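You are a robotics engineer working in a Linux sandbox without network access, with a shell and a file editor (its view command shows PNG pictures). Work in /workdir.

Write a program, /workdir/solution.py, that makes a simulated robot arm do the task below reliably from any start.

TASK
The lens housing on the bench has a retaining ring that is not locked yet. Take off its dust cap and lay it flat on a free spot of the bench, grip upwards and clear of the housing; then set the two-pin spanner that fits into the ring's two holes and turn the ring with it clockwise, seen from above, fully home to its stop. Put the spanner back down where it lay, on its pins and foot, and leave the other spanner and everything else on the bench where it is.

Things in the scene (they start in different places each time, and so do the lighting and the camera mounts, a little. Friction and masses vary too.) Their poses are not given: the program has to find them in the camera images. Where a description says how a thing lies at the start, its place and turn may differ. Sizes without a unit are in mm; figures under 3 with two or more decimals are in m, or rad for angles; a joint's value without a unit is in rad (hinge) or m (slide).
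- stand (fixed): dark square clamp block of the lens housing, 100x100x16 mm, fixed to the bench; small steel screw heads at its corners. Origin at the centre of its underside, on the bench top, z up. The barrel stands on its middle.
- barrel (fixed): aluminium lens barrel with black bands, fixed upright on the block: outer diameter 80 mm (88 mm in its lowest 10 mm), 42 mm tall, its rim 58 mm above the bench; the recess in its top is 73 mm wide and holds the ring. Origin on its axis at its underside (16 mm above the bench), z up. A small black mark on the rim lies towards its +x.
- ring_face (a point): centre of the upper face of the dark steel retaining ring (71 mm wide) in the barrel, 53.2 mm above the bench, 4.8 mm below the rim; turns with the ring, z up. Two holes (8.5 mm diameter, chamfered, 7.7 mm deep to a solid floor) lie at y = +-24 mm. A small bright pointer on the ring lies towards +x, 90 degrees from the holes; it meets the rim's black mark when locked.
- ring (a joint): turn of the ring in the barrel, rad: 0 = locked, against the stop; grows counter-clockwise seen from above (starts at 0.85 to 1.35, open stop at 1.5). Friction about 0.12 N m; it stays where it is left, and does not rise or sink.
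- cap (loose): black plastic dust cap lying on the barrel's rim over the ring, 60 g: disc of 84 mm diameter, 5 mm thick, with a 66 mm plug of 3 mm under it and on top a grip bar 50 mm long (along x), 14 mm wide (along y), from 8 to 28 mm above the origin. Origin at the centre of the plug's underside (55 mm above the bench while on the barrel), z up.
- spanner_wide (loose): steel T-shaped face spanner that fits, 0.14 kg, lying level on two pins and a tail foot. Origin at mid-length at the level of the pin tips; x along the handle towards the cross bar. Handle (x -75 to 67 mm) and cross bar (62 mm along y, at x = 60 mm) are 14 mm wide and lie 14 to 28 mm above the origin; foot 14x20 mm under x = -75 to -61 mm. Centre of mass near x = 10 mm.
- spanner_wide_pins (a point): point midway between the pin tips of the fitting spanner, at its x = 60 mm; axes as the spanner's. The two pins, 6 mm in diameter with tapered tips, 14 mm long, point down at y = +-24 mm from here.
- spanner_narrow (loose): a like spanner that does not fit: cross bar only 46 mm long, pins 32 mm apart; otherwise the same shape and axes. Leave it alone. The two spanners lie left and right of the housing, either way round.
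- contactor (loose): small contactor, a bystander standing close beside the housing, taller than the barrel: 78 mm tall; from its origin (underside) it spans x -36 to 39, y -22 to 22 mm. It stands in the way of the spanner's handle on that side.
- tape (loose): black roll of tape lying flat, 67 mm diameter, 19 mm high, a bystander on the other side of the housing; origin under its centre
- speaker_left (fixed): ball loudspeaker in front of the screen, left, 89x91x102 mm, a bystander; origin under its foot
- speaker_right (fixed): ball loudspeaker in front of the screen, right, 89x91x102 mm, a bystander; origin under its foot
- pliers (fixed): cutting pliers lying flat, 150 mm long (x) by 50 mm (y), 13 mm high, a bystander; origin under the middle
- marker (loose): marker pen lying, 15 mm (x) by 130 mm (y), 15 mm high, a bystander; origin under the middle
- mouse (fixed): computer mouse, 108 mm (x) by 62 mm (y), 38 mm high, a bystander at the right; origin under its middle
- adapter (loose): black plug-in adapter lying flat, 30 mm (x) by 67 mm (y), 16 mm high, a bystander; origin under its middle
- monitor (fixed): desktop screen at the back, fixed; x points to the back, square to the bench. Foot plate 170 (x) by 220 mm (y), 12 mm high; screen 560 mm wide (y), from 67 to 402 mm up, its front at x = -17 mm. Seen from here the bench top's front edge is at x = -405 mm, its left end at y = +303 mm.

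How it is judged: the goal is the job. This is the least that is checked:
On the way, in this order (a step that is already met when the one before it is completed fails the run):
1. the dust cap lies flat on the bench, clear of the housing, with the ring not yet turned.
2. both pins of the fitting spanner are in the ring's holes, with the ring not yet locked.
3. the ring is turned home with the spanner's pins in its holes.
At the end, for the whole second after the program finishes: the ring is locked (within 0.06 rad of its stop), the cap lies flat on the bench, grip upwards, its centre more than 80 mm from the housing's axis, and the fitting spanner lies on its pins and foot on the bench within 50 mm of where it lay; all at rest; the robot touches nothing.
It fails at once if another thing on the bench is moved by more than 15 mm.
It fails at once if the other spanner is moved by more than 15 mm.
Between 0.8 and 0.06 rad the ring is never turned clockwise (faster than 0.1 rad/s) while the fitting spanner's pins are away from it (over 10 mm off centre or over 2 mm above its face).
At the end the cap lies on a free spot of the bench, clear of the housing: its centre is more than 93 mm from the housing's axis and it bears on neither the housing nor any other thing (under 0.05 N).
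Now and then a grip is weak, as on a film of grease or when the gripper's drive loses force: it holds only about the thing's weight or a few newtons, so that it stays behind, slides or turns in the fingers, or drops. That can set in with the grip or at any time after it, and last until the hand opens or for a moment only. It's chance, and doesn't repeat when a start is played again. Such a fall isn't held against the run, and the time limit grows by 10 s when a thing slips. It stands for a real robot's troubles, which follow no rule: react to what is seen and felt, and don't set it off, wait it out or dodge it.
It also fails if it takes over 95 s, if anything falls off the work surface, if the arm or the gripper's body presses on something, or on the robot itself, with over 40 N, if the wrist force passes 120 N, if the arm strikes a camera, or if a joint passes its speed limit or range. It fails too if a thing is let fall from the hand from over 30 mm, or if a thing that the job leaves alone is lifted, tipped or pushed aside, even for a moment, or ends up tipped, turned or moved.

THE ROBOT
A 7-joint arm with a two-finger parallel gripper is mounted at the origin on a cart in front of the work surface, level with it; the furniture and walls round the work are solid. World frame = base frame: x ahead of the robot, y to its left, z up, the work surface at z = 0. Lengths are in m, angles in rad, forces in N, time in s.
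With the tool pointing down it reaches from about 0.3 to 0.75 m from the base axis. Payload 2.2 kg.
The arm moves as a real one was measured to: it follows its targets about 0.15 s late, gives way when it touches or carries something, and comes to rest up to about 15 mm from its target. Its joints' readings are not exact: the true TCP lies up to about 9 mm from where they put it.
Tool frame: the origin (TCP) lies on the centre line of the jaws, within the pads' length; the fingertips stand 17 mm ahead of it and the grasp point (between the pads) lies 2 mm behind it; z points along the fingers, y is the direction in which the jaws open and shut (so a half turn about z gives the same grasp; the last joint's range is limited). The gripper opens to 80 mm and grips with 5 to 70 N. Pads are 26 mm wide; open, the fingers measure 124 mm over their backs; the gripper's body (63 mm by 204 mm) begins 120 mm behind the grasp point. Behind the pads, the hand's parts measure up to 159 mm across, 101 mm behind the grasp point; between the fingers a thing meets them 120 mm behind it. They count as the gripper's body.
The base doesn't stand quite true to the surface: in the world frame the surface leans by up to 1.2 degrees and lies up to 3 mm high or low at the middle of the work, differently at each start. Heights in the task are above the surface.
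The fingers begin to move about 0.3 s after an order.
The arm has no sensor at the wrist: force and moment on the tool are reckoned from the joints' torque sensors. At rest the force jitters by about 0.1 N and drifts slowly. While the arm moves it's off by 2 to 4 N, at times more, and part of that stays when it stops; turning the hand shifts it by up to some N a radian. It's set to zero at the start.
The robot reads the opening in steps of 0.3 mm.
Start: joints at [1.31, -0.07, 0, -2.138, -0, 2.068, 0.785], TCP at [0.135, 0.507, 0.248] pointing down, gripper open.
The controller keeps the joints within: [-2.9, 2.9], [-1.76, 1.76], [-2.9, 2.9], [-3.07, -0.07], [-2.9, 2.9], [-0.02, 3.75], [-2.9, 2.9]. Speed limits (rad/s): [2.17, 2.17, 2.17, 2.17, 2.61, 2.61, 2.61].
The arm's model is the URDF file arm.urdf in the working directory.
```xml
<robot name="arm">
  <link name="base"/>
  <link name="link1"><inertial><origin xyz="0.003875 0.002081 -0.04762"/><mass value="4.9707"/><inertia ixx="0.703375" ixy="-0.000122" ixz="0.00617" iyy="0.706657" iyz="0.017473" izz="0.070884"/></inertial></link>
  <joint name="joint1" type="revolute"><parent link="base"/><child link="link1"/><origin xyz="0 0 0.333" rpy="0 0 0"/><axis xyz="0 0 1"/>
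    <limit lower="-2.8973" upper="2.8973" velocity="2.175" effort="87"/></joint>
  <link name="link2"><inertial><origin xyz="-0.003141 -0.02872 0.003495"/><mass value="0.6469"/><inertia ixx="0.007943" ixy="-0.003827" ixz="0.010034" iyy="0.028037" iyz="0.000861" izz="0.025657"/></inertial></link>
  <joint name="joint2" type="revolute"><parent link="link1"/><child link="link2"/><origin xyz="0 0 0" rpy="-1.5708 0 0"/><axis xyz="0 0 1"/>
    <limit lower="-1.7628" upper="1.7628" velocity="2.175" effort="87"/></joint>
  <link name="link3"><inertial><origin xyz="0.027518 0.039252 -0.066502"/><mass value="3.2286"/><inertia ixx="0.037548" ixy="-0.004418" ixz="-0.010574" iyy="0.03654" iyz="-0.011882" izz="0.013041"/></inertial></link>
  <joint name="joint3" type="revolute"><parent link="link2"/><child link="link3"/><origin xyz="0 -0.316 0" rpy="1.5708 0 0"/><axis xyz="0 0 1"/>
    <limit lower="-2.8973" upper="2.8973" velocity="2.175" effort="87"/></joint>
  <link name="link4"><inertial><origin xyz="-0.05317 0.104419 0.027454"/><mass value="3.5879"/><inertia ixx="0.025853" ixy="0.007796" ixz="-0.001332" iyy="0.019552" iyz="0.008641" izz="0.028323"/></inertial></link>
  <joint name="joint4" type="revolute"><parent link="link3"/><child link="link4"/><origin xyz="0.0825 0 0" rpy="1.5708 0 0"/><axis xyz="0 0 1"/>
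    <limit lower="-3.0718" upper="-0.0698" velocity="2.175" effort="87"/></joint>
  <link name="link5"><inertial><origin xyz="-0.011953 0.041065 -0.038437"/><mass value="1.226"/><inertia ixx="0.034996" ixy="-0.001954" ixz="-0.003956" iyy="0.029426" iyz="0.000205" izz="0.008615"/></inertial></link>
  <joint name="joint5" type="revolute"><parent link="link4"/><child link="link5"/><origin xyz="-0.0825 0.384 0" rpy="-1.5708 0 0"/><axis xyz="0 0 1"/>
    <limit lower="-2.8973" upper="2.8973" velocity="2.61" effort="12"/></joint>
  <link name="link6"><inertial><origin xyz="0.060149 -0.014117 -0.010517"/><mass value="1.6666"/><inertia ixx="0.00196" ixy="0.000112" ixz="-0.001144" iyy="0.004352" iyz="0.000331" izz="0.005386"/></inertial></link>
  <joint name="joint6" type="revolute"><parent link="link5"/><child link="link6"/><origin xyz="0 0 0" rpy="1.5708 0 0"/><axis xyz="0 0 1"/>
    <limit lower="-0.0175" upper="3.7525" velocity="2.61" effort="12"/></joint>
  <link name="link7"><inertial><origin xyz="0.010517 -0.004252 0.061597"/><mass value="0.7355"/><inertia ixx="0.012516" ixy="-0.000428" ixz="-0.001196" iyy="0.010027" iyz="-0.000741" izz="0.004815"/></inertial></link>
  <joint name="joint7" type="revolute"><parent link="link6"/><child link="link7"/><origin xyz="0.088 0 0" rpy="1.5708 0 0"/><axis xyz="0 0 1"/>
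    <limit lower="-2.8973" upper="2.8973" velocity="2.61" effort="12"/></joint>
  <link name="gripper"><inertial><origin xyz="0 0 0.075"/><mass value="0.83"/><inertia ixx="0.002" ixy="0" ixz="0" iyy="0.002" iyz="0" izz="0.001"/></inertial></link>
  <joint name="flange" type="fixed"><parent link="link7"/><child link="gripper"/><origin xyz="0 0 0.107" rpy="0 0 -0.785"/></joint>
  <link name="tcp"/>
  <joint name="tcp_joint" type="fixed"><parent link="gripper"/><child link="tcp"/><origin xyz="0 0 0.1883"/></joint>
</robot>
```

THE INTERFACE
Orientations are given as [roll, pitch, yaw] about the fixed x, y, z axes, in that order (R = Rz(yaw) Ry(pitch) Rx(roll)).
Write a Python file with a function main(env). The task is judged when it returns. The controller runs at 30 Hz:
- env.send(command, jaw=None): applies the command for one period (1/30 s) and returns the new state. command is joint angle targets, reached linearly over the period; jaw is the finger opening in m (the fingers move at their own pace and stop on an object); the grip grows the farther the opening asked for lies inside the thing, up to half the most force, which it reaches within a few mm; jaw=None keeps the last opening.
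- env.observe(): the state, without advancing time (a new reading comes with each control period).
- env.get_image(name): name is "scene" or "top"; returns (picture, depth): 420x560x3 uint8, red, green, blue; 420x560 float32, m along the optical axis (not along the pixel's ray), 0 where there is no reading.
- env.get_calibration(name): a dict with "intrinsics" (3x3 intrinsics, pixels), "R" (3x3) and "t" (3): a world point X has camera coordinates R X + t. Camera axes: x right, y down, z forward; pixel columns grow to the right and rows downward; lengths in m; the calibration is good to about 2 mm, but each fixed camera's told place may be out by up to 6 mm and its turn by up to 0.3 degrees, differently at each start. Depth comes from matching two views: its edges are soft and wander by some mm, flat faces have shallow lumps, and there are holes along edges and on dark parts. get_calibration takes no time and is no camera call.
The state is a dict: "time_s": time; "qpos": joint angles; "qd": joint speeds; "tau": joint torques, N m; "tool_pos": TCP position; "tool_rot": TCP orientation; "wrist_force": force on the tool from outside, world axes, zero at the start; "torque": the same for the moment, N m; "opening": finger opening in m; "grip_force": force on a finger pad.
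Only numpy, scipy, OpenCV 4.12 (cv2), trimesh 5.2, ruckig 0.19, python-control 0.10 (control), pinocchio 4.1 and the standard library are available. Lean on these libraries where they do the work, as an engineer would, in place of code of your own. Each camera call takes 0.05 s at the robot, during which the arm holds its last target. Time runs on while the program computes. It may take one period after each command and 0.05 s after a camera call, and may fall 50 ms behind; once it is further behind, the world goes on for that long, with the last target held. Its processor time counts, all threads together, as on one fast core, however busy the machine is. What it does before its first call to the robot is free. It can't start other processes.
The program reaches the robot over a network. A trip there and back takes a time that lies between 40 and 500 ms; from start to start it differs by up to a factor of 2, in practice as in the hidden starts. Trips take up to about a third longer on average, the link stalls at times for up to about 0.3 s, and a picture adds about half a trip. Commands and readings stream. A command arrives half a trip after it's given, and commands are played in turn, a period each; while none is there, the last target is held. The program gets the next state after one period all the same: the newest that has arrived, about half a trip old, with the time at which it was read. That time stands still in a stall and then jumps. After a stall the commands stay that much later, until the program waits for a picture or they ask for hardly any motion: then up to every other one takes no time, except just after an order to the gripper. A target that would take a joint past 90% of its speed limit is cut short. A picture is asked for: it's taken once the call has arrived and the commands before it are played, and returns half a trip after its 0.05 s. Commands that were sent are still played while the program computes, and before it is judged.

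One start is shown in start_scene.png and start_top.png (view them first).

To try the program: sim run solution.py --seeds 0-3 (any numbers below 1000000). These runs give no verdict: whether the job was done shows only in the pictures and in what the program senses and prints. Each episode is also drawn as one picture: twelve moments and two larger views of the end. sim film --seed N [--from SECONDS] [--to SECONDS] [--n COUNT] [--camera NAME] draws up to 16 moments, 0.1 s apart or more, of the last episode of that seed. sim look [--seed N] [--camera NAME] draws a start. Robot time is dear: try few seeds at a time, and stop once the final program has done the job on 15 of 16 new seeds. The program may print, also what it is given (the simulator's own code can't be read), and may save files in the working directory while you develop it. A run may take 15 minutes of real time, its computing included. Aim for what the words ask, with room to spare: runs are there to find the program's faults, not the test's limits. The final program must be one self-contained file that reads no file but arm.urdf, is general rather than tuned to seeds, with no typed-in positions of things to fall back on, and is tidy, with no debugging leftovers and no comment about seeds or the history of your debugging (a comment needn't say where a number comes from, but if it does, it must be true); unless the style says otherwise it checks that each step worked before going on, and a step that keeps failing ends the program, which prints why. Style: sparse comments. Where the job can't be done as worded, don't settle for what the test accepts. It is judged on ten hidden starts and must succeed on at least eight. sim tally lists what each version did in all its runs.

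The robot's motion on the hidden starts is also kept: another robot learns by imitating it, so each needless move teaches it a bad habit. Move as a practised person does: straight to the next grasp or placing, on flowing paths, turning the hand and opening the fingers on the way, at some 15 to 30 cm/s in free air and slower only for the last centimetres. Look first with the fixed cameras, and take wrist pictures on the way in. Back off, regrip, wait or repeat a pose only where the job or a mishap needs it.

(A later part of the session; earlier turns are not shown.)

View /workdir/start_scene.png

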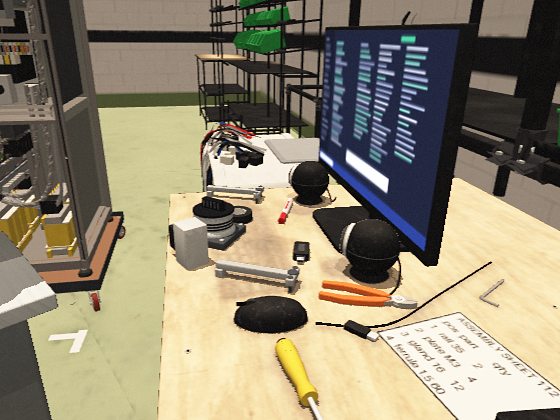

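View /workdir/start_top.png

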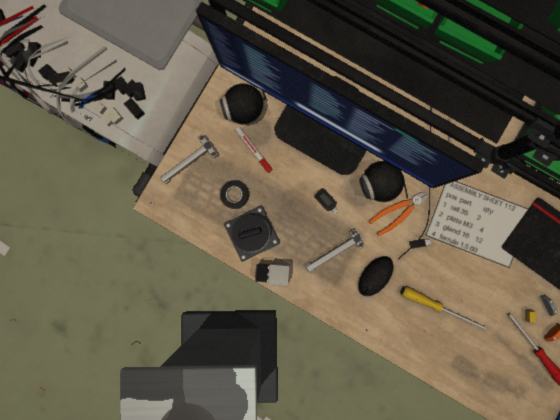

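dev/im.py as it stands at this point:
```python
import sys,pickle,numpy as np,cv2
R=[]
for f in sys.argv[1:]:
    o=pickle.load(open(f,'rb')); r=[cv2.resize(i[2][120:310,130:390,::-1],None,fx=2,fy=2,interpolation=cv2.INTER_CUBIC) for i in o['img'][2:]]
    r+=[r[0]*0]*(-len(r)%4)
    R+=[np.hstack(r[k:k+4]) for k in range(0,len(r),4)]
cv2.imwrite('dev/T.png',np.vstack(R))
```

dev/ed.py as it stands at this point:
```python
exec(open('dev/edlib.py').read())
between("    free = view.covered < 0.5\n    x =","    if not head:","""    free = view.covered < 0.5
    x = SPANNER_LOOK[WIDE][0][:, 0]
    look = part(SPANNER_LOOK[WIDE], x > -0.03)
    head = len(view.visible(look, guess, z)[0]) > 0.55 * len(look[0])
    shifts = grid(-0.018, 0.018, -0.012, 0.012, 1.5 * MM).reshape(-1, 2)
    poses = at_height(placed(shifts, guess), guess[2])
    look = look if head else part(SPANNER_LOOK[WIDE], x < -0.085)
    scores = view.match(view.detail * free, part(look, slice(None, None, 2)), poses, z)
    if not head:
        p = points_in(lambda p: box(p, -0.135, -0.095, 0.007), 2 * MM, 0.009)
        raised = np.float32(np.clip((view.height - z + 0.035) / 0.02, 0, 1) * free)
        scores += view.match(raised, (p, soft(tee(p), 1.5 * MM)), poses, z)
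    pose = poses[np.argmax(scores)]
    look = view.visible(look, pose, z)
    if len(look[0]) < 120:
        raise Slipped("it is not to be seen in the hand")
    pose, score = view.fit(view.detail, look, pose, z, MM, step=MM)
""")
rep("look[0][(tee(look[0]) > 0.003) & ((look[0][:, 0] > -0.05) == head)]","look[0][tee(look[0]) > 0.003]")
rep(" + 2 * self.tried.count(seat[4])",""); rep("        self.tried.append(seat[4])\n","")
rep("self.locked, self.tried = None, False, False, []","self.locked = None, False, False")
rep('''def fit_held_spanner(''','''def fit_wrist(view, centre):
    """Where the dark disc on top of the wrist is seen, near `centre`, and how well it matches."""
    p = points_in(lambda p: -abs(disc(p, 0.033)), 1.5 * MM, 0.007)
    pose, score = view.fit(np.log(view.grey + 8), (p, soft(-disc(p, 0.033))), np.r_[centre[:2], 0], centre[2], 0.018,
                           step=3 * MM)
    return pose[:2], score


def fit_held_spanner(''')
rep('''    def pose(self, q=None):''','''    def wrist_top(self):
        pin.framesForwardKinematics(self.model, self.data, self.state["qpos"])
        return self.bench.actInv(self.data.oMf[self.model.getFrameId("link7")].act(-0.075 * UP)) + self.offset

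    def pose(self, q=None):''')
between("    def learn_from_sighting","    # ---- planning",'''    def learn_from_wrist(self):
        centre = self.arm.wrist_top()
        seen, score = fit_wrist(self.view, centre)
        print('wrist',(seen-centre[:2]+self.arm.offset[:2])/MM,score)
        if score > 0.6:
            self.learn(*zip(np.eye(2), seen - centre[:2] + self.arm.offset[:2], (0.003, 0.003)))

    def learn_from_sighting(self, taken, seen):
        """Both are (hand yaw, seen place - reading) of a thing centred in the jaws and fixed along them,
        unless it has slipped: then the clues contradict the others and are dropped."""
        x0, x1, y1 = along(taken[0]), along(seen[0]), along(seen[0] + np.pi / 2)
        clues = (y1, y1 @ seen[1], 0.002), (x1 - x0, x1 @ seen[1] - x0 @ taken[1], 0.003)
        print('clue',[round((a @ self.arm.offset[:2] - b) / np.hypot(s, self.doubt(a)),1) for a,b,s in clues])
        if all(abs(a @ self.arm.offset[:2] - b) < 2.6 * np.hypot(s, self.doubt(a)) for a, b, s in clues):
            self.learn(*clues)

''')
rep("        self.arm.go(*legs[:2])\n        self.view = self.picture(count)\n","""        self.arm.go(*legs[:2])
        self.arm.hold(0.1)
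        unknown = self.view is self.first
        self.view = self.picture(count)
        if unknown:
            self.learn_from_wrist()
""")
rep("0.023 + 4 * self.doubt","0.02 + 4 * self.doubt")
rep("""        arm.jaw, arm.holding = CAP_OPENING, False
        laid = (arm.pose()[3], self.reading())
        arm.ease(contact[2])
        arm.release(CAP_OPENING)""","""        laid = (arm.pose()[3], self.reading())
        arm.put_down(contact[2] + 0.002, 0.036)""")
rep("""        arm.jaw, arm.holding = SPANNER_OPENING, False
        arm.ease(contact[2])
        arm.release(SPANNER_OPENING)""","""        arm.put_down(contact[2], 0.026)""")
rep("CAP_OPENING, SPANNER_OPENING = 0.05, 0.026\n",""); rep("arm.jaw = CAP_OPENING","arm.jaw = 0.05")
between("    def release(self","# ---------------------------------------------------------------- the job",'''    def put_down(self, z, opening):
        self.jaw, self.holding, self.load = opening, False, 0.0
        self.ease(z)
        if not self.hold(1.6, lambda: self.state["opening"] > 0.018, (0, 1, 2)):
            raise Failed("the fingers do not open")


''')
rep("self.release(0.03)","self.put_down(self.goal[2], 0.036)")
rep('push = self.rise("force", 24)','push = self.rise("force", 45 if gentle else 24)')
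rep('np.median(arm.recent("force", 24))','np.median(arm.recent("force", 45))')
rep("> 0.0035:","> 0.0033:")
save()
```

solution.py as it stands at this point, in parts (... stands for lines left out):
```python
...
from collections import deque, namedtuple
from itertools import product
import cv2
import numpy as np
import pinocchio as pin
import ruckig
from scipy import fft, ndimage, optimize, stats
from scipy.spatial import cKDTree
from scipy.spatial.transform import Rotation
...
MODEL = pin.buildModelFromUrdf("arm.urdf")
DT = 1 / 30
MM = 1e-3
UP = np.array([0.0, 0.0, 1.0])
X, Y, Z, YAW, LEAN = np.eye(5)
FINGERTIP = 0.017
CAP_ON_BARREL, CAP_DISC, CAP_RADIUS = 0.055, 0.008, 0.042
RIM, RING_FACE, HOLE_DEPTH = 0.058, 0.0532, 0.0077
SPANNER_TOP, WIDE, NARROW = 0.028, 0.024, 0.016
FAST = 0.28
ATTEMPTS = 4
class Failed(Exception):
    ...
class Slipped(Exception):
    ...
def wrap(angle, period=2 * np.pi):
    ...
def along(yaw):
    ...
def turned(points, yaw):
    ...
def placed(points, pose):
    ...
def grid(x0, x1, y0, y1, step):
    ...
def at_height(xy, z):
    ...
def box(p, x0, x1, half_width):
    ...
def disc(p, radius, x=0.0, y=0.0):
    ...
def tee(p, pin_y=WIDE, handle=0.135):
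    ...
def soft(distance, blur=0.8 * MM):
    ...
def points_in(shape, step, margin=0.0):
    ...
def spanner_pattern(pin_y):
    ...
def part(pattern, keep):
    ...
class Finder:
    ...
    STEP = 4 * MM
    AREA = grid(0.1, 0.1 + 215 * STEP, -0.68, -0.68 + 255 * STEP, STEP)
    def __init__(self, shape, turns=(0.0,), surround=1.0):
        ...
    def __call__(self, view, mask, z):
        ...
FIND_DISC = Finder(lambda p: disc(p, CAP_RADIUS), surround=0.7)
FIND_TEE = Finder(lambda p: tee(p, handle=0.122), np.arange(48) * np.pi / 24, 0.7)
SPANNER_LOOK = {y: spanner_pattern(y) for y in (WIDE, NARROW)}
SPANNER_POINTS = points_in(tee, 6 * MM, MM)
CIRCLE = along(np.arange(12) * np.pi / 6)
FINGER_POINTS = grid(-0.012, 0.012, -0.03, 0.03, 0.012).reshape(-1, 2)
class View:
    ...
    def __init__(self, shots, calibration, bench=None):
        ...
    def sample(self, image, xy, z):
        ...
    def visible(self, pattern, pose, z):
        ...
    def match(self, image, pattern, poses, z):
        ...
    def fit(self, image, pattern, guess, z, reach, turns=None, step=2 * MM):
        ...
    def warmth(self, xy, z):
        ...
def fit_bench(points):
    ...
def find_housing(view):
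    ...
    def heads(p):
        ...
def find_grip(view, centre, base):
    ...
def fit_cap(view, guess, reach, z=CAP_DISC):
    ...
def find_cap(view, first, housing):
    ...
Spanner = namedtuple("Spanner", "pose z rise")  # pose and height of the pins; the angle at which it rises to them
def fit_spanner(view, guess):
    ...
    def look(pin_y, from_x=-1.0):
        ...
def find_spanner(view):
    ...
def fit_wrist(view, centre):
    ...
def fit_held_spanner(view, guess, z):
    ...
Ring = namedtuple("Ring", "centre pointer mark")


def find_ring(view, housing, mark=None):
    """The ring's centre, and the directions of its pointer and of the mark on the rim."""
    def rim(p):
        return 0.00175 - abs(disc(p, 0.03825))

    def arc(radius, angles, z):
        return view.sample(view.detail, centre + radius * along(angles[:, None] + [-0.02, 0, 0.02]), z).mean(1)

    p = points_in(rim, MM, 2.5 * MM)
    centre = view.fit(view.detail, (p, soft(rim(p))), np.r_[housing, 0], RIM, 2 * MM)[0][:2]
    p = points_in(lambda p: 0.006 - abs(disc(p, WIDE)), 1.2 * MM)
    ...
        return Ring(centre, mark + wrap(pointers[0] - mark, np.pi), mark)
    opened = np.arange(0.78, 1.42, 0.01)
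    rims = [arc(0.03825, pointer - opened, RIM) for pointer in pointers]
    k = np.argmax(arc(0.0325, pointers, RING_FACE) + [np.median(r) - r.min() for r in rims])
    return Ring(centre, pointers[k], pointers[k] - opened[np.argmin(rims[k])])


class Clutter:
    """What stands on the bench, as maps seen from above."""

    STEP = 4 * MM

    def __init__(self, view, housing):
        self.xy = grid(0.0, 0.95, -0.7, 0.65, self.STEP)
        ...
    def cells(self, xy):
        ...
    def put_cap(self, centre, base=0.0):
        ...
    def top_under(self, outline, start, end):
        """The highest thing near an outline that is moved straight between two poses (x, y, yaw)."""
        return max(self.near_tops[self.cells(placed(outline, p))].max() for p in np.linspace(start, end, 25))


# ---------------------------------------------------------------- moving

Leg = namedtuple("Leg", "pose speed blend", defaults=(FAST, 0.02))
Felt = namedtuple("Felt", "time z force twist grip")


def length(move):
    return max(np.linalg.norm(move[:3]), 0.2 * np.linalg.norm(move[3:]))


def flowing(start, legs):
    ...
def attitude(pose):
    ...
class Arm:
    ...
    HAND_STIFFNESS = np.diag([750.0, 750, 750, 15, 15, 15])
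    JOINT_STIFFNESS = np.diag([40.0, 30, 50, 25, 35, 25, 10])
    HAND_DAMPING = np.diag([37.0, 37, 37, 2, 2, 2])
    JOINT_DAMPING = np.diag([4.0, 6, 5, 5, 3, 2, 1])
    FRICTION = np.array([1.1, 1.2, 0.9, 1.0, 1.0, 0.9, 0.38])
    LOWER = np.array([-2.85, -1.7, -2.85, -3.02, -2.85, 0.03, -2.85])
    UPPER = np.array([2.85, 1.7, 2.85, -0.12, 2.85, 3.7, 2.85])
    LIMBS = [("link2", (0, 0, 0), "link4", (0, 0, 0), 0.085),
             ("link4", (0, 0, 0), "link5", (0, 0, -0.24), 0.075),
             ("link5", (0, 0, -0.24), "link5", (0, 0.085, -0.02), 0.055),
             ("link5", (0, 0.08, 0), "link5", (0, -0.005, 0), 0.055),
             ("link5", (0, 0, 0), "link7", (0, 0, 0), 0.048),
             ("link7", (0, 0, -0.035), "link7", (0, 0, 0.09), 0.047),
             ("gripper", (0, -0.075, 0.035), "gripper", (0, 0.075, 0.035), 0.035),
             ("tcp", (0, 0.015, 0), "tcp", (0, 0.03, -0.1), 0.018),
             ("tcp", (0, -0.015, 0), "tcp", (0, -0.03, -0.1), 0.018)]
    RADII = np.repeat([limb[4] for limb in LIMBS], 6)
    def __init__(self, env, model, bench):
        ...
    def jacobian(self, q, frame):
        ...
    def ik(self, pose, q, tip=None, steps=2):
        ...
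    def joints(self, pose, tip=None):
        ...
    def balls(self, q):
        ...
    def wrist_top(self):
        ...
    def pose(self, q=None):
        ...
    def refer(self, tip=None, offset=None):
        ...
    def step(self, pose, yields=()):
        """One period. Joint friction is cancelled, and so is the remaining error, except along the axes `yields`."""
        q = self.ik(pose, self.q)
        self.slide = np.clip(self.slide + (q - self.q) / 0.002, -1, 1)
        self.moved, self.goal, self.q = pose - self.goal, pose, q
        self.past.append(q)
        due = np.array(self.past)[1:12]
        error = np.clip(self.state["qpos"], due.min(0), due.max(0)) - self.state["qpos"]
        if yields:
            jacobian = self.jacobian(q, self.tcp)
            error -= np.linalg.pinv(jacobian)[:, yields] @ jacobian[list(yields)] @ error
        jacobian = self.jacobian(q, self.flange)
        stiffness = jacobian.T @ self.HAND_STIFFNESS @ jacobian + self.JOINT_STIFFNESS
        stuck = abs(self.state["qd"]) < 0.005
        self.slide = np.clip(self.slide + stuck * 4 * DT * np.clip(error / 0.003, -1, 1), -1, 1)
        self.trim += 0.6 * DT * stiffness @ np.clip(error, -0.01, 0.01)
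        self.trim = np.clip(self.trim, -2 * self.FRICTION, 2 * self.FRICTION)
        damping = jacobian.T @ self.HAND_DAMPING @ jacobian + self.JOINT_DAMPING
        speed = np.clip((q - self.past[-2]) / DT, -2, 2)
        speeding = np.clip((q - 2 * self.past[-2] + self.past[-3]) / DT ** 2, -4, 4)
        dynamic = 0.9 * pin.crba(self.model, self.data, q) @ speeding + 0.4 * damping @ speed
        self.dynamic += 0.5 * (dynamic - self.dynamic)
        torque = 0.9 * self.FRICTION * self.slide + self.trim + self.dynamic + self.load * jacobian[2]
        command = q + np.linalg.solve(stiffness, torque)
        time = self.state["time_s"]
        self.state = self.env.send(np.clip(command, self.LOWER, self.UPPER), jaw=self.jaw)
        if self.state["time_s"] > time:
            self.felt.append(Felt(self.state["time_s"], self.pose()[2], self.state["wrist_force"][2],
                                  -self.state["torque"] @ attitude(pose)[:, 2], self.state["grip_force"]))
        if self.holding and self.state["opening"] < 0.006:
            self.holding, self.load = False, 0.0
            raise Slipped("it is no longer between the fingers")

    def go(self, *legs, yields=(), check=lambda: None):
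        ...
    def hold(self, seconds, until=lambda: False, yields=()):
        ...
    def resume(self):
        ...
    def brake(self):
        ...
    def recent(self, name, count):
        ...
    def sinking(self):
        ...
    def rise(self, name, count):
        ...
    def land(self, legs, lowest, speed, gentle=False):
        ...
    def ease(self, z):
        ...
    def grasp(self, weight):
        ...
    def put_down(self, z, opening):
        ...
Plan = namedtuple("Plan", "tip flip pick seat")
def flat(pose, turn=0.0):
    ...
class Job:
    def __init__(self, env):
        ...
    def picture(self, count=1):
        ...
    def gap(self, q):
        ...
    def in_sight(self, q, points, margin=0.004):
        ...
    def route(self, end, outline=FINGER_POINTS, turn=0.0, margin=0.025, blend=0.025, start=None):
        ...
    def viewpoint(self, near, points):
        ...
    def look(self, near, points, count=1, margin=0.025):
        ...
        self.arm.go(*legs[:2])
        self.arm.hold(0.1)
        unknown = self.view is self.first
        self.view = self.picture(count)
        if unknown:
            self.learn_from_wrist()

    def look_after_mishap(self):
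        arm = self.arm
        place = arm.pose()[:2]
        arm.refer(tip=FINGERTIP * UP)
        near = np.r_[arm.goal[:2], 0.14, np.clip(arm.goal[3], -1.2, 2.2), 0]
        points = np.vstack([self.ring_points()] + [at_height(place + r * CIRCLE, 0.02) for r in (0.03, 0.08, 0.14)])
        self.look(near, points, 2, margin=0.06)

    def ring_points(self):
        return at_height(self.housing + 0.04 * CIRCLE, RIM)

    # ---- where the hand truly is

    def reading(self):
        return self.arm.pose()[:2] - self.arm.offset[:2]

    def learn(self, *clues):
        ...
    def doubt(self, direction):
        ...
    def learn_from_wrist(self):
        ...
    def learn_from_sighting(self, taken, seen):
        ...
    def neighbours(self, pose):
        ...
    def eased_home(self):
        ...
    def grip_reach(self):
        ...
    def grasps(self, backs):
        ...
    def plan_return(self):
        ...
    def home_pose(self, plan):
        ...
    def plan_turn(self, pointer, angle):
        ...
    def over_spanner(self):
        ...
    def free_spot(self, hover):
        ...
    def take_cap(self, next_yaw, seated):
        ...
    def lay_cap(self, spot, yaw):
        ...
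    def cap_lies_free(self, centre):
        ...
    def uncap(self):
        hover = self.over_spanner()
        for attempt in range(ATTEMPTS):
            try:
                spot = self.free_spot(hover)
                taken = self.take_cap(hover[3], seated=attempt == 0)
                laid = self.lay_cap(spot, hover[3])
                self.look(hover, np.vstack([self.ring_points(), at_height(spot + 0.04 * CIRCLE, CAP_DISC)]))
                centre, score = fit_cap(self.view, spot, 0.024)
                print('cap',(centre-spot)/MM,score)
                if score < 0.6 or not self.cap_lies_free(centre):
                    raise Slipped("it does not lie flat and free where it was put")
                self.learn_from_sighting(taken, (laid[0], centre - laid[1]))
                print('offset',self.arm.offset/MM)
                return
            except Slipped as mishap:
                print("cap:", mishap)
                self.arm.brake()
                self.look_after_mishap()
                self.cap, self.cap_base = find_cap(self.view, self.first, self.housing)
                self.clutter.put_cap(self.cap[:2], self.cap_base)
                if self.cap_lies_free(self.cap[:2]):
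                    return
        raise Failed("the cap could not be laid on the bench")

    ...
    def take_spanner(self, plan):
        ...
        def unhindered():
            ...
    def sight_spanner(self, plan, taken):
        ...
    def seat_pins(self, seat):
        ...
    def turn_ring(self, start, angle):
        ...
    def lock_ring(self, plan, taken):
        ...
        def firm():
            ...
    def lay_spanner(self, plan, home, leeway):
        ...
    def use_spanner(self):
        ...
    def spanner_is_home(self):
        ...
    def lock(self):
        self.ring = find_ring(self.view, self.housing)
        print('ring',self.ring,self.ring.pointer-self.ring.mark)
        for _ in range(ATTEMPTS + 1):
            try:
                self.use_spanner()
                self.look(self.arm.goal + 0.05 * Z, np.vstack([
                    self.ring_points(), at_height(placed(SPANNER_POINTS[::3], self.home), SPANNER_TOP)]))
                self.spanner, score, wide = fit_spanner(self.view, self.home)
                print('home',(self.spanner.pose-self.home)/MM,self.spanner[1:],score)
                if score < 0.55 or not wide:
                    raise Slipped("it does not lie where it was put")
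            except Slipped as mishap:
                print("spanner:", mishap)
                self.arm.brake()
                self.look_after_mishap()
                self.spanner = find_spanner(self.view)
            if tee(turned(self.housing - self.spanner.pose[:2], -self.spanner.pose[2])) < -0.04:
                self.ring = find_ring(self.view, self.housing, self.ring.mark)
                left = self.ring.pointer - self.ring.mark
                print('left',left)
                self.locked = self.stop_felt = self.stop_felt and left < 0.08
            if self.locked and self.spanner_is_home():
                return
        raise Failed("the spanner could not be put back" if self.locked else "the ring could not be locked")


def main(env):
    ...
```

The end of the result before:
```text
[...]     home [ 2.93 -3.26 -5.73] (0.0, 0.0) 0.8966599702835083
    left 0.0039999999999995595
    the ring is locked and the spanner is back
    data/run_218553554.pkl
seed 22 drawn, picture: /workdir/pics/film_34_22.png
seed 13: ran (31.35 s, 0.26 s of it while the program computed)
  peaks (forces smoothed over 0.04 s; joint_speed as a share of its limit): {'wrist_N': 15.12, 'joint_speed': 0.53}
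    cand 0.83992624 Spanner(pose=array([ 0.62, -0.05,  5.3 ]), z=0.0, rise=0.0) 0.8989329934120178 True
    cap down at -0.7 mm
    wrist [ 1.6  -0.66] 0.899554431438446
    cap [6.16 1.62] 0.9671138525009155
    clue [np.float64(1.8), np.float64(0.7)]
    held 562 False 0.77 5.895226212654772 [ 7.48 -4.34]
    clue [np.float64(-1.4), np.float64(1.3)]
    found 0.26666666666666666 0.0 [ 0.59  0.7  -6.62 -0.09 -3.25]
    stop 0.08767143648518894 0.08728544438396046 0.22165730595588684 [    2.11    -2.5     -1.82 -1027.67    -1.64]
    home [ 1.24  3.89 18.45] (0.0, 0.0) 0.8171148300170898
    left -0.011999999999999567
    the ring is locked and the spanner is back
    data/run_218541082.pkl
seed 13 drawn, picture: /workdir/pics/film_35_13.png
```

```bash
cd /workdir; python dev/im.py data/run_218540910.pkl data/run_218551363.pkl data/run_218553554.pkl; sim film --seed 22 --from 22 --to 34 --n 16 --camera scene
```

View /workdir/dev/T.png

```text
picture: /workdir/pics/part_2_22.png
```

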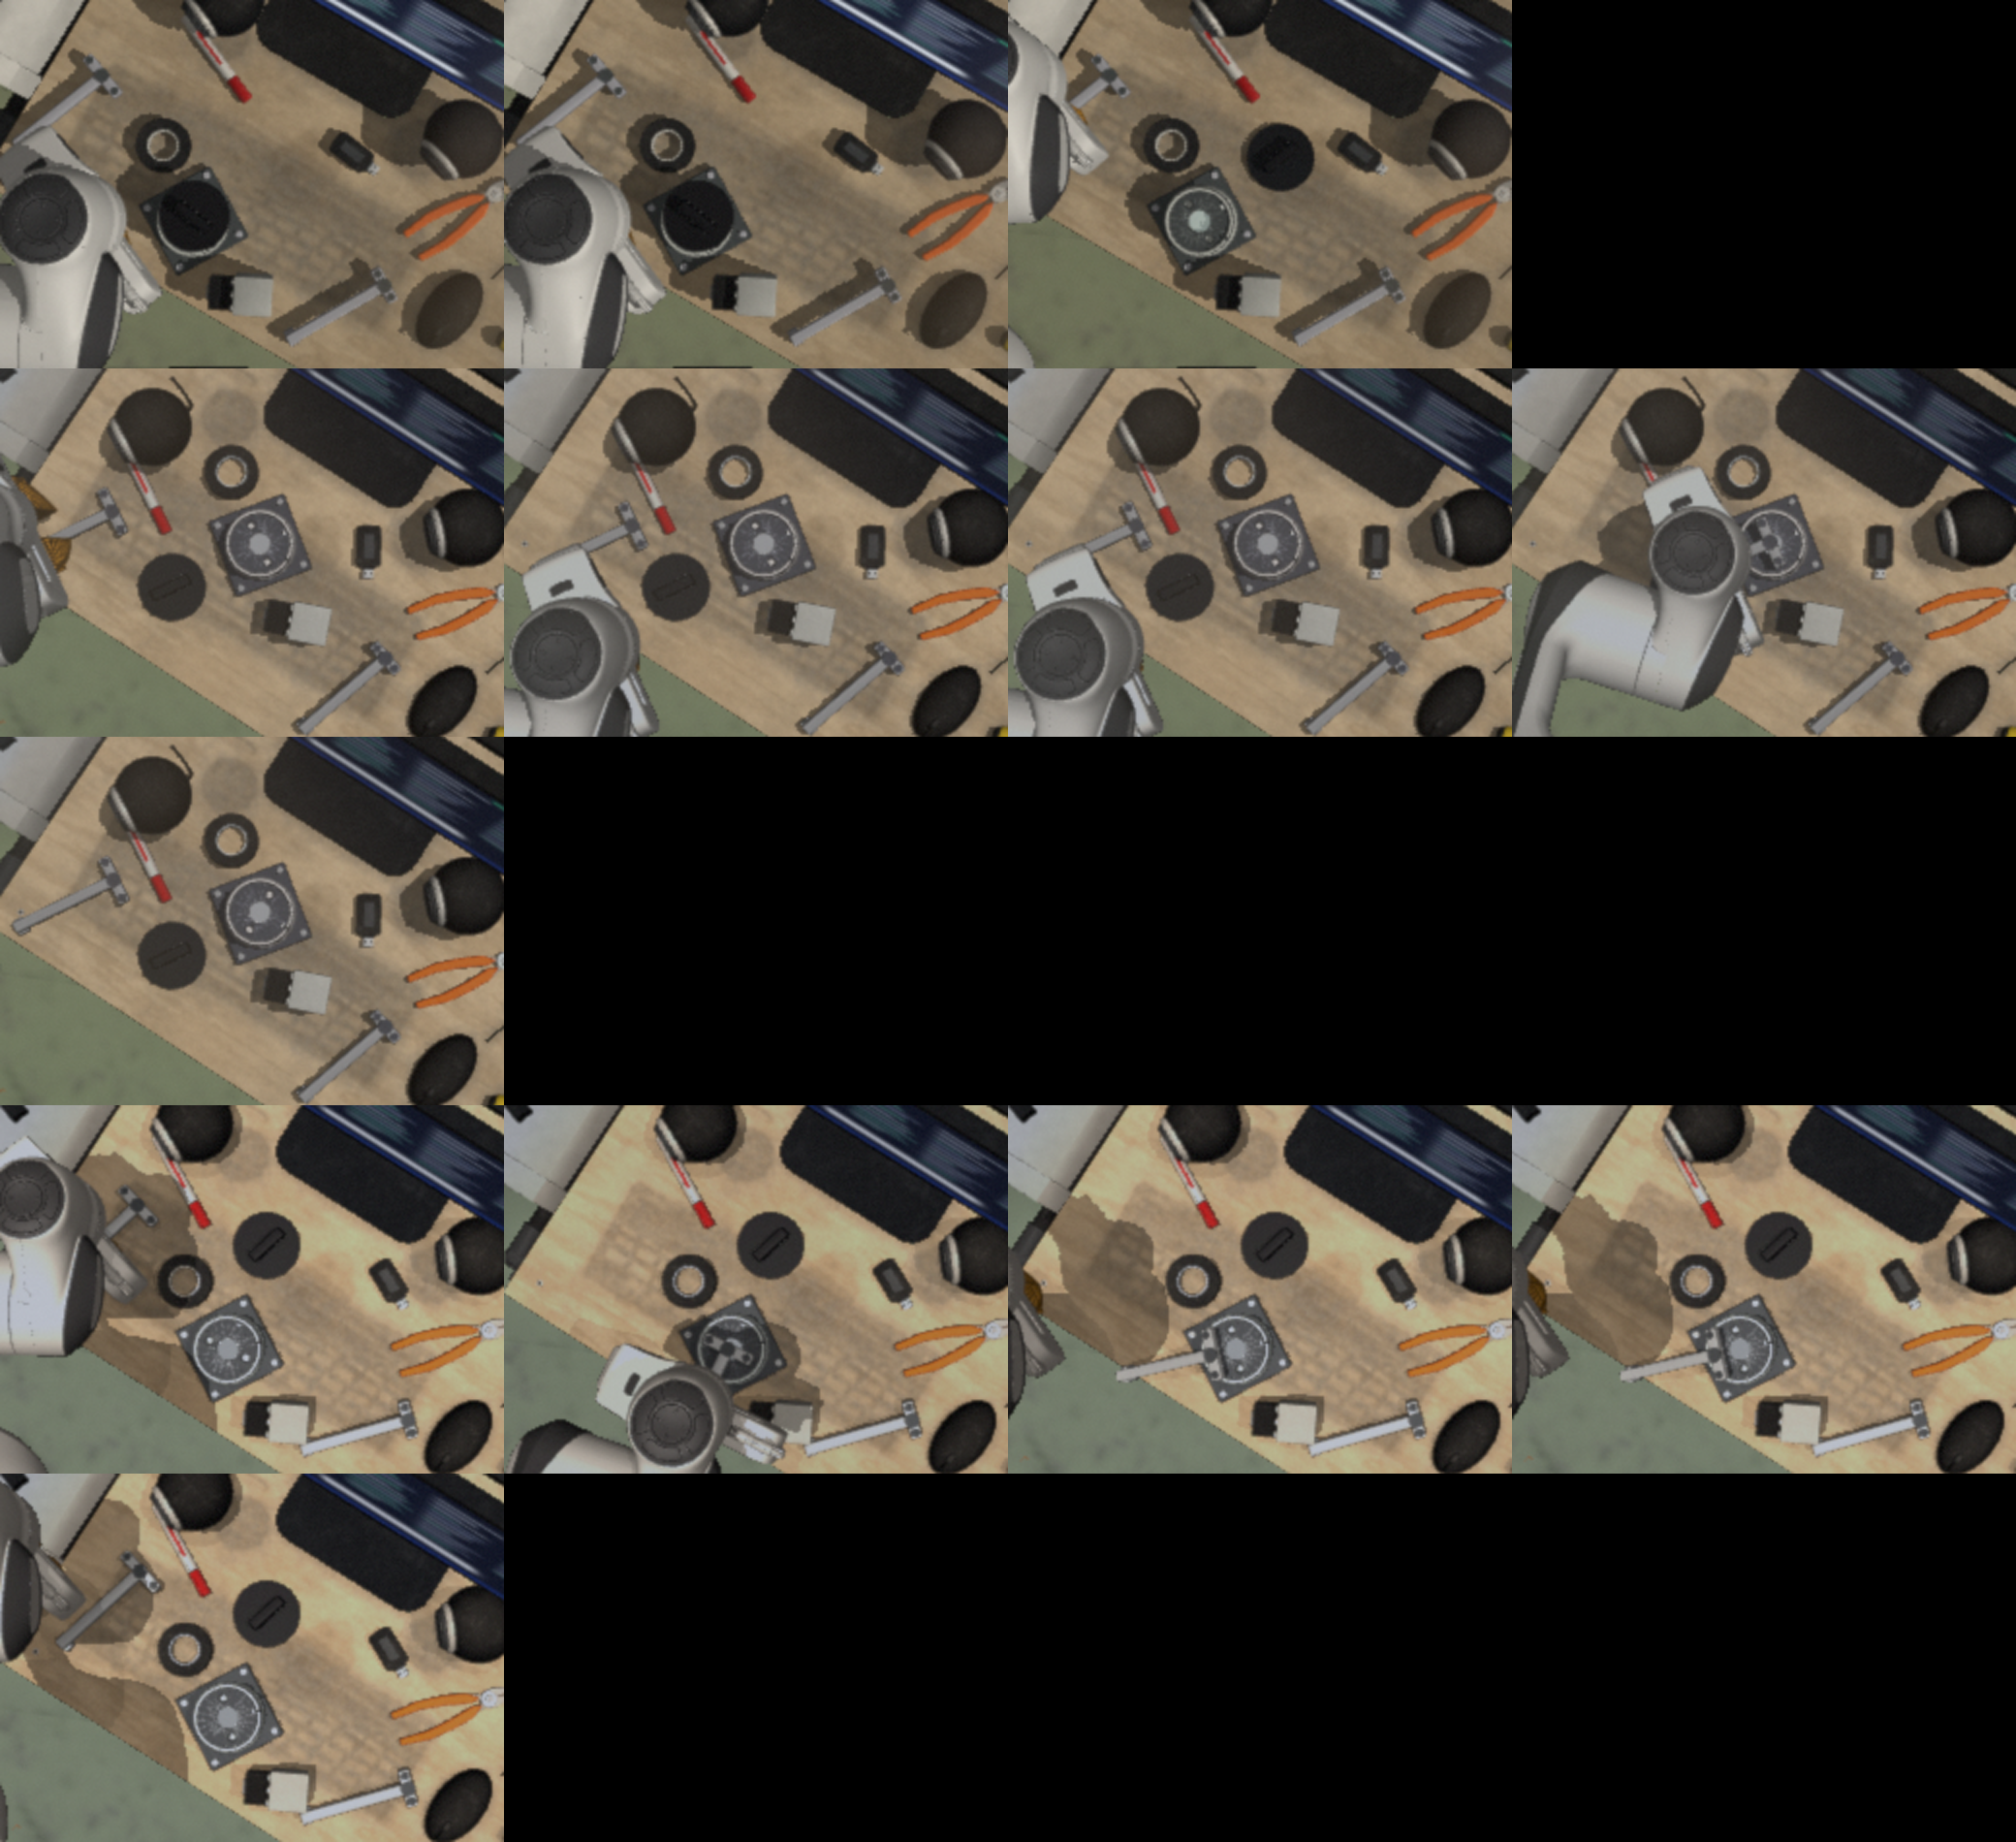

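```bash
cd /workdir; cat > dev/t11.py <<'E'
import sys; sys.path[:0]=['.','dev']
from solution import *
import pickle,glob
R=[]
for f,k in (('data/run_218540910.pkl',4),('data/run_218551363.pkl',2),('data/run_218553554.pkl',2),('data/run_218541082.pkl',2)):
    o=pickle.load(open(f,'rb')); v=View([i[2:] for i in o['img'][:2]],o['cal']['top']); h=find_housing(v)
    w=View([o['img'][k][2:]],o['cal']['top'],v.bench); g=h+grid(-.05,.05,-.05,.05,.0002)[::-1,::-1]
    R.append(np.vstack([np.clip(w.sample(w.colour,g,.053)[...,::-1]*1.5,0,255).astype('u1'),np.dstack([np.clip(w.sample(w.detail,g,.053)*127+128,0,255).astype('u1')]*3),cv2.applyColorMap(np.clip((w.sample(w.height,g,.053)-.04)/.025*255,0,255).astype('u1'),cv2.COLORMAP_TURBO)]))
cv2.imwrite('dev/T.png',np.hstack(R))
E
python dev/t11.py
```

View /workdir/dev/T.png

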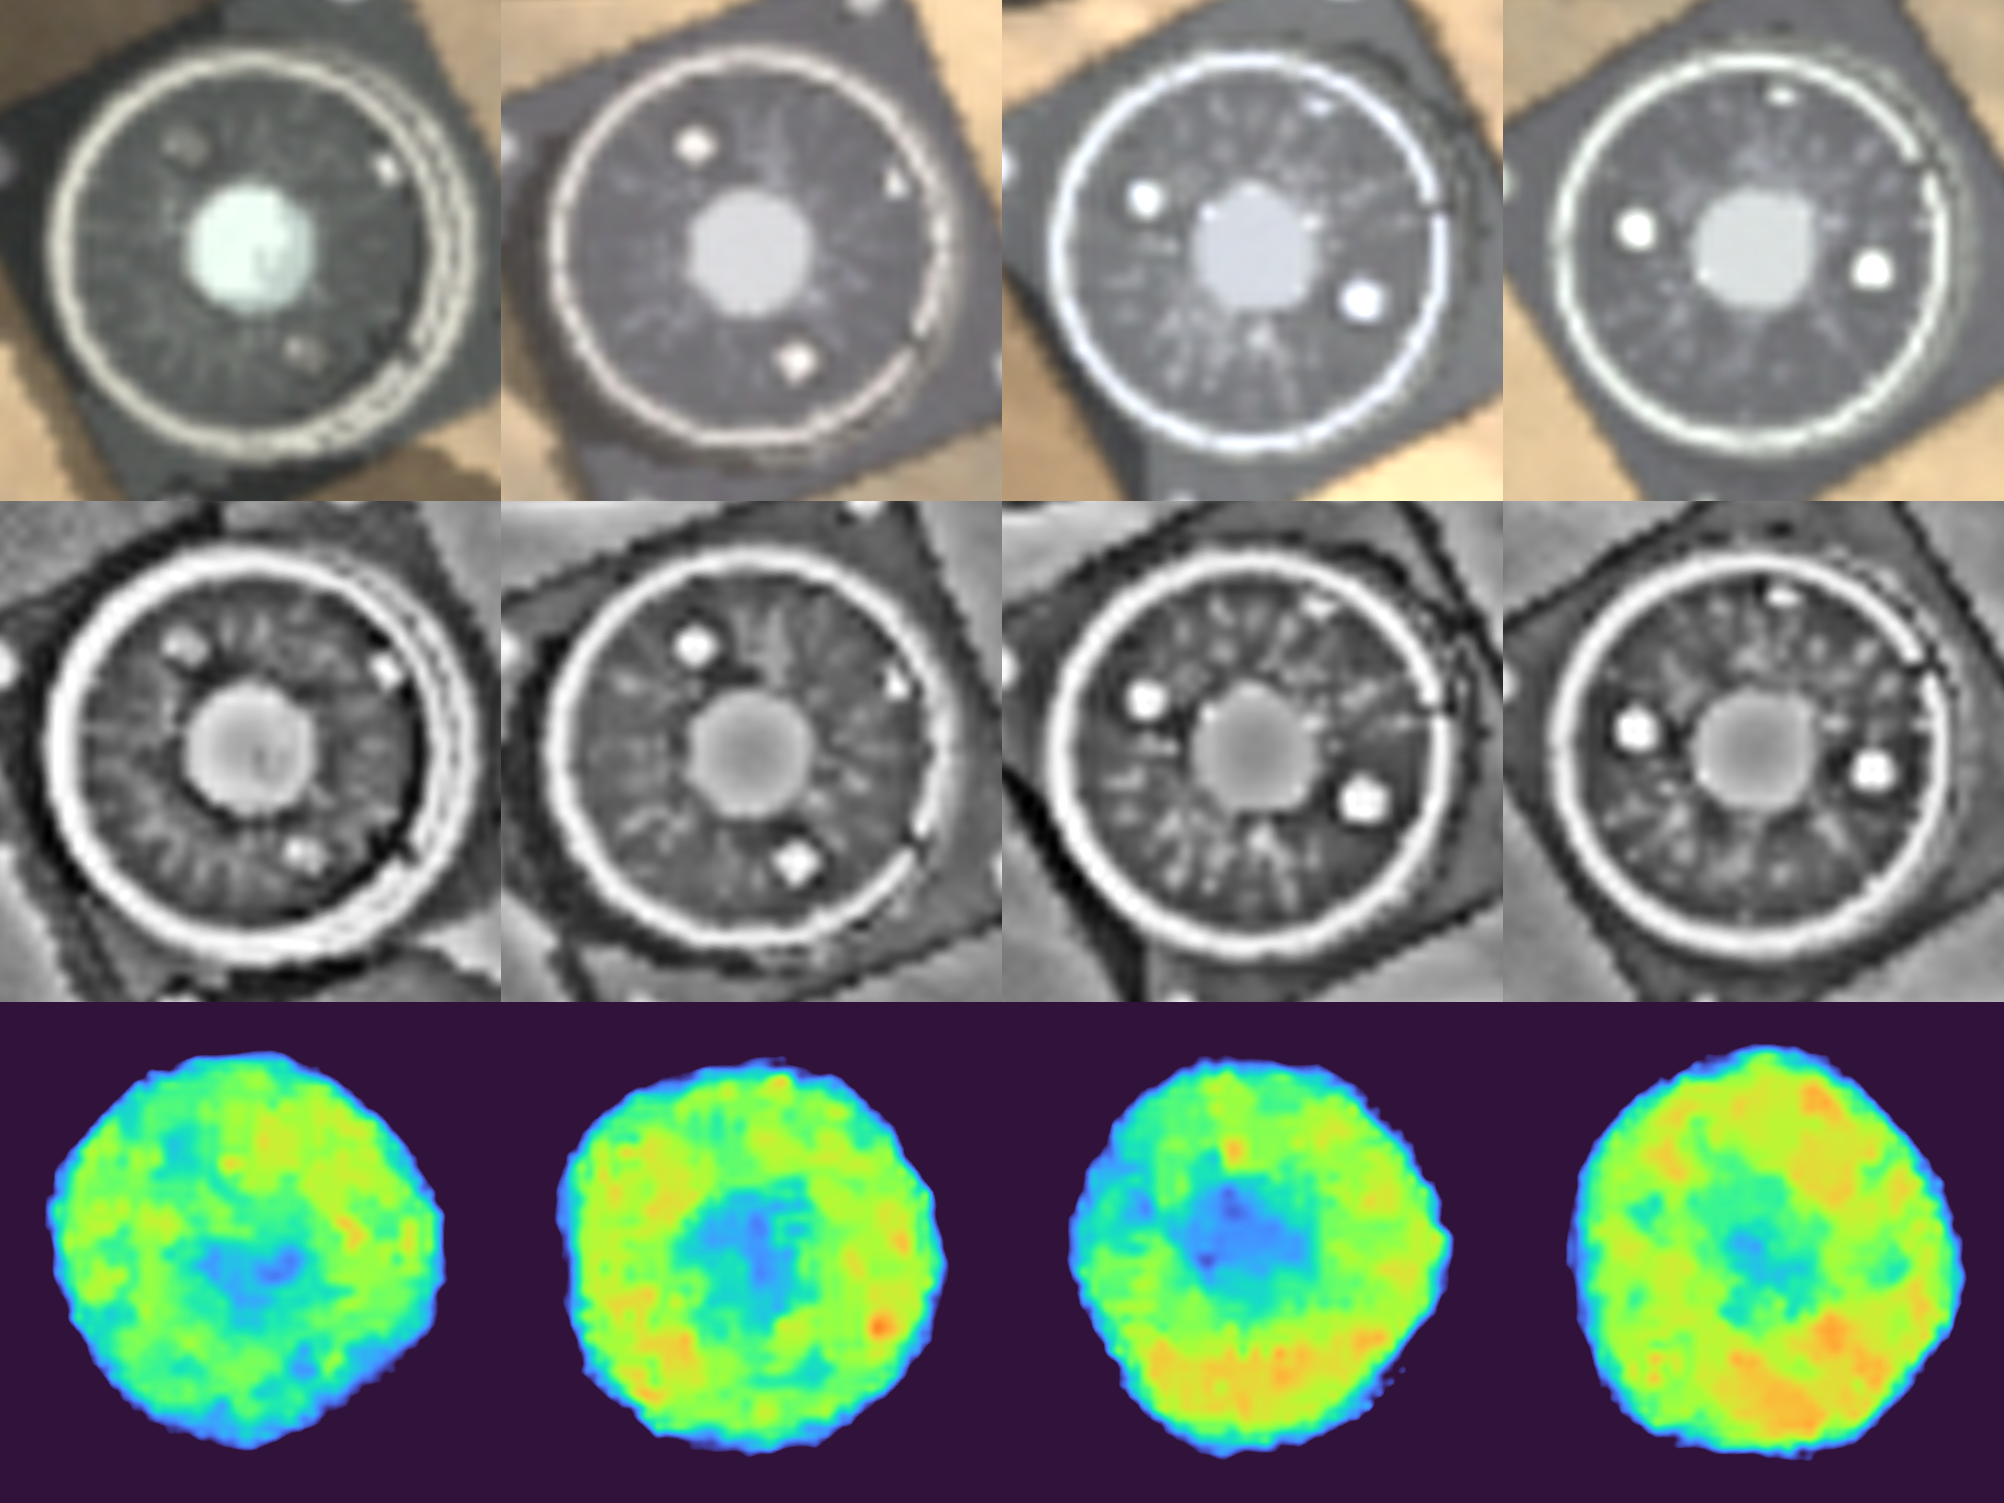

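```bash
cd /workdir; cat > dev/ed.py <<'E'
exec(open('dev/edlib.py').read())
between("    def arc(radius","class Clutter",'''    def spot(places, core, z):
        """How much brighter than its surroundings each place is."""
        def mean(radii):
            return view.sample(view.detail, places[:, None] + np.vstack([r * CIRCLE for r in radii]), z).mean(1)
        return mean((0.3 * core, 0.75 * core)) - mean((core + 0.0018,))

    p = points_in(rim, MM, 2.5 * MM)
    centre = (housing + view.fit(view.detail, (p, soft(rim(p))), np.r_[housing, 0], RIM, MM)[0][:2]) / 2
    turns = np.arange(0, 2 * np.pi, 0.008) if mark is None else mark + np.arange(-0.2, 1.6, 0.008)
    holes = sum(spot(centre + side * along(turns + np.pi / 2), 0.0038, 0.05) for side in (WIDE, -WIDE))
    tips = [view.sample(view.detail, centre + 0.0315 * along(turns[:, None] + a + [-0.04, 0, 0.04]), RING_FACE).mean(1)
            for a in (0, -0.17, 0.17)]
    scores = holes + tips[0] - (tips[1] + tips[2]) / 2
    best = np.argmax(scores)
    print('ringscore %.2f %.2f %.2f %.2f'%(scores[best],holes[best],scores[abs(wrap(turns-turns[best],np.pi))>.25].max(),scores[abs(wrap(turns-turns[best]))>3].max(initial=0)))
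    if scores[best] < 0.6:
        raise Failed("the ring's holes are not to be seen")
    if mark is not None:
        return Ring(centre, turns[best], mark)
    opened = np.arange(0.8, 1.41, 0.01)
    pointers = turns[best] + np.array([0, np.pi])
    rims = [view.sample(view.detail, centre + 0.03825 * along((p - opened)[:, None] + [-0.02, 0, 0.02]), RIM).mean(1)
            for p in pointers]
    k = np.argmax(np.interp(pointers, turns, scores, period=2 * np.pi) + [np.median(r) - r.min() for r in rims])
    print('mark',k,[round(float(np.median(r) - r.min()),2) for r in rims])
    return Ring(centre, pointers[k], pointers[k] - opened[np.argmin(rims[k])])


''')
between("    def look_after_mishap","    def ring_points",'''    def look_after_mishap(self):
        """Gets out of the way of all that the hand has just passed over."""
        arm = self.arm
        arm.brake()
        places = [f.place for f in arm.felt][::11]
        arm.refer(tip=FINGERTIP * UP)
        near = np.r_[arm.goal[:2], 0.14, np.clip(arm.goal[3], -1.2, 2.2), 0]
        points = [at_height(place + r * CIRCLE, 0.02) for place in places for r in (0.05, 0.12)]
        self.look(near, np.vstack([self.ring_points(), *points]), 2, margin=0.06)

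''')
s=s.replace("                self.arm.brake()\n                self.look_after","                self.look_after")
rep('"time z force twist grip"','"time place z force twist grip"')
rep('''            self.felt.append(Felt(self.state["time_s"], self.pose()[2], self.state["wrist_force"][2],''','''            now = self.pose()
            self.felt.append(Felt(self.state["time_s"], now[:2], now[2], self.state["wrist_force"][2],''')
save()
E
python dev/ed.py; mv data/run_* old/
cat > dev/t12.py <<'E'
import sys; sys.path[:0]=['.','dev']
from solution import *
import pickle,glob,io,contextlib
for f in sorted(glob.glob('old/run_21[678]*')):
    o=pickle.load(open(f,'rb')); v=View([i[2:] for i in o['img'][:2]],o['cal']['top']); h=find_housing(v); k=4 if '218540910' in f else 2
    b=io.StringIO()
    with contextlib.redirect_stdout(b):
        r=find_ring(View([o['img'][k][2:]],o['cal']['top'],v.bench),h); print('open %.2f'%(r.pointer-r.mark),np.round((r.centre-h)*2e3,1))
        if len(o['img'])>4 and k==2: r=find_ring(View([o['img'][-1][2:]],o['cal']['top'],v.bench),h,r.mark); print('left %.3f'%(r.pointer-r.mark))
    print(f[-13:-4],b.getvalue().replace('\n',' | '))
E
python dev/t12.py
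```

```text
216693032 ringscore 2.92 1.82 0.69 1.78 | mark 0 [0.71, 0.08] | open 0.97 [0.1 0.2] | 
216697129 ringscore 3.54 2.49 0.53 2.35 | mark 0 [0.75, 0.12] | open 1.12 [0.2 0. ] | 
216698222 ringscore 3.76 2.65 0.73 2.49 | mark 0 [0.9, 0.12] | open 1.16 [0.  0.2] | 
216700726 ringscore 3.57 2.42 0.54 2.29 | mark 0 [1.37, 0.05] | open 1.07 [0.2 0.1] | 
217171817 ringscore 3.80 2.62 0.57 2.58 | mark 0 [1.18, 0.07] | open 1.10 [0. 0.] | ringscore 3.87 2.65 0.30 0.00 | left -0.008 | 
217173833 ringscore 3.54 2.47 0.49 2.31 | mark 0 [0.73, 0.12] | open 1.12 [0.2 0.1] | ringscore 3.61 2.42 0.95 0.00 | left 0.000 | 
217175329 ringscore 3.66 2.56 0.38 2.53 | mark 0 [1.09, 0.08] | open 1.29 [0.2 0.4] | ringscore 3.90 2.69 0.43 0.00 | left -0.008 | 
217211958 ringscore 3.54 2.45 0.58 2.38 | mark 0 [1.28, 0.07] | open 0.97 [0.1 0.1] | ringscore 3.31 2.36 0.52 0.00 | left 0.000 | 
217471508 ringscore 3.83 2.54 0.47 2.48 | mark 0 [0.82, 0.02] | open 0.90 [ 0.3 -0. ] | ringscore 3.84 2.47 0.46 0.00 | left 0.008 | 
217471552 ringscore 3.49 2.64 0.65 2.51 | mark 0 [1.03, 0.13] | open 1.25 [0.1 0.1] | ringscore 3.61 2.61 0.61 0.00 | left 0.008 | 
217481721 ringscore 3.63 2.62 0.55 2.53 | mark 0 [0.9, 0.06] | open 1.30 [-0.1  0.1] | ringscore 3.95 2.66 0.38 0.00 | left 0.008 | 
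217481898 ringscore 3.69 2.29 0.87 2.39 | mark 0 [1.09, 0.02] | open 1.23 [-0.1 -0. ] | ringscore 3.75 2.44 0.29 0.00 | left -0.016 | 
217740141 ringscore 3.93 2.68 0.70 2.62 | mark 0 [1.24, 0.07] | open 1.31 [0.1 0.3] | ringscore 3.69 2.63 0.54 0.00 | left -0.016 | 
217740616 ringscore 3.59 2.20 0.60 2.12 | mark 0 [0.92, 0.05] | open 1.18 [-0.2  0. ] | ringscore 3.59 2.25 0.58 0.00 | left 0.008 | 
217743118 ringscore 3.07 1.87 0.58 1.79 | mark 0 [0.94, 0.03] | open 1.12 [0.4 0.4] | ringscore 3.08 1.89 0.36 0.00 | left 0.008 | 
217797605 ringscore 3.40 2.43 0.44 2.23 | mark 0 [0.8, 0.08] | open 1.28 [ 0.4 -0.2] | ringscore 3.55 2.50 0.44 0.00 | left 0.000 | 
217797994 ringscore 3.56 2.47 0.68 2.24 | mark 0 [1.05, 0.1] | open 1.03 [ 0.3 -0.1] | ringscore 3.65 2.61 0.33 0.00 | left -0.008 | 
217924416 ringscore 3.95 2.67 1.01 2.59 | mark 0 [1.25, 0.24] | open 0.93 [-0. -0.] | 
218162624 ringscore 3.07 1.89 0.51 1.82 | mark 0 [0.92, 0.03] | open 1.12 [0.3 0.4] | ringscore 3.10 1.88 0.46 0.00 | left 0.008 | 
218207582 ringscore 3.94 2.68 1.08 2.62 | mark 0 [1.21, 0.26] | open 0.93 [-0. -0.] | ringscore 3.98 2.69 1.10 0.00 | left 0.928 | 
218300502 ringscore 3.96 2.55 0.40 2.45 | mark 0 [0.75, 0.08] | open 1.16 [0.5 0. ] | ringscore 3.54 2.37 0.66 0.00 | left 0.000 | 
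218302390 ringscore 3.47 2.46 0.65 2.52 | mark 0 [0.92, 0.06] | open 1.16 [-0. -0.] | ringscore 3.35 2.45 0.41 0.00 | left 0.008 | 
218309459 ringscore 3.65 2.55 0.51 2.52 | mark 0 [0.95, 0.07] | open 1.07 [0.1 0.1] | ringscore 3.74 2.52 0.44 0.00 | left -0.008 | 
218540910 ringscore 2.65 1.23 0.60 1.12 | mark 0 [1.15, 0.04] | open 1.11 [-0.2 -0.5] | 
218541082 ringscore 3.97 2.70 1.07 2.62 | mark 0 [1.23, 0.24] | open 0.93 [-0. -0.] | ringscore 3.81 2.63 0.48 0.00 | left -0.016 | 
218551363 ringscore 3.29 2.12 0.34 2.09 | mark 0 [1.06, 0.07] | open 0.95 [0.4 0. ] | ringscore 3.22 2.25 0.29 0.00 | left 0.024 | 
218553554 ringscore 3.70 2.50 0.68 2.44 | mark 0 [0.76, 0.05] | open 0.92 [-0.2  0.1] | ringscore 3.50 2.45 0.47 0.00 | left 0.016 |
```

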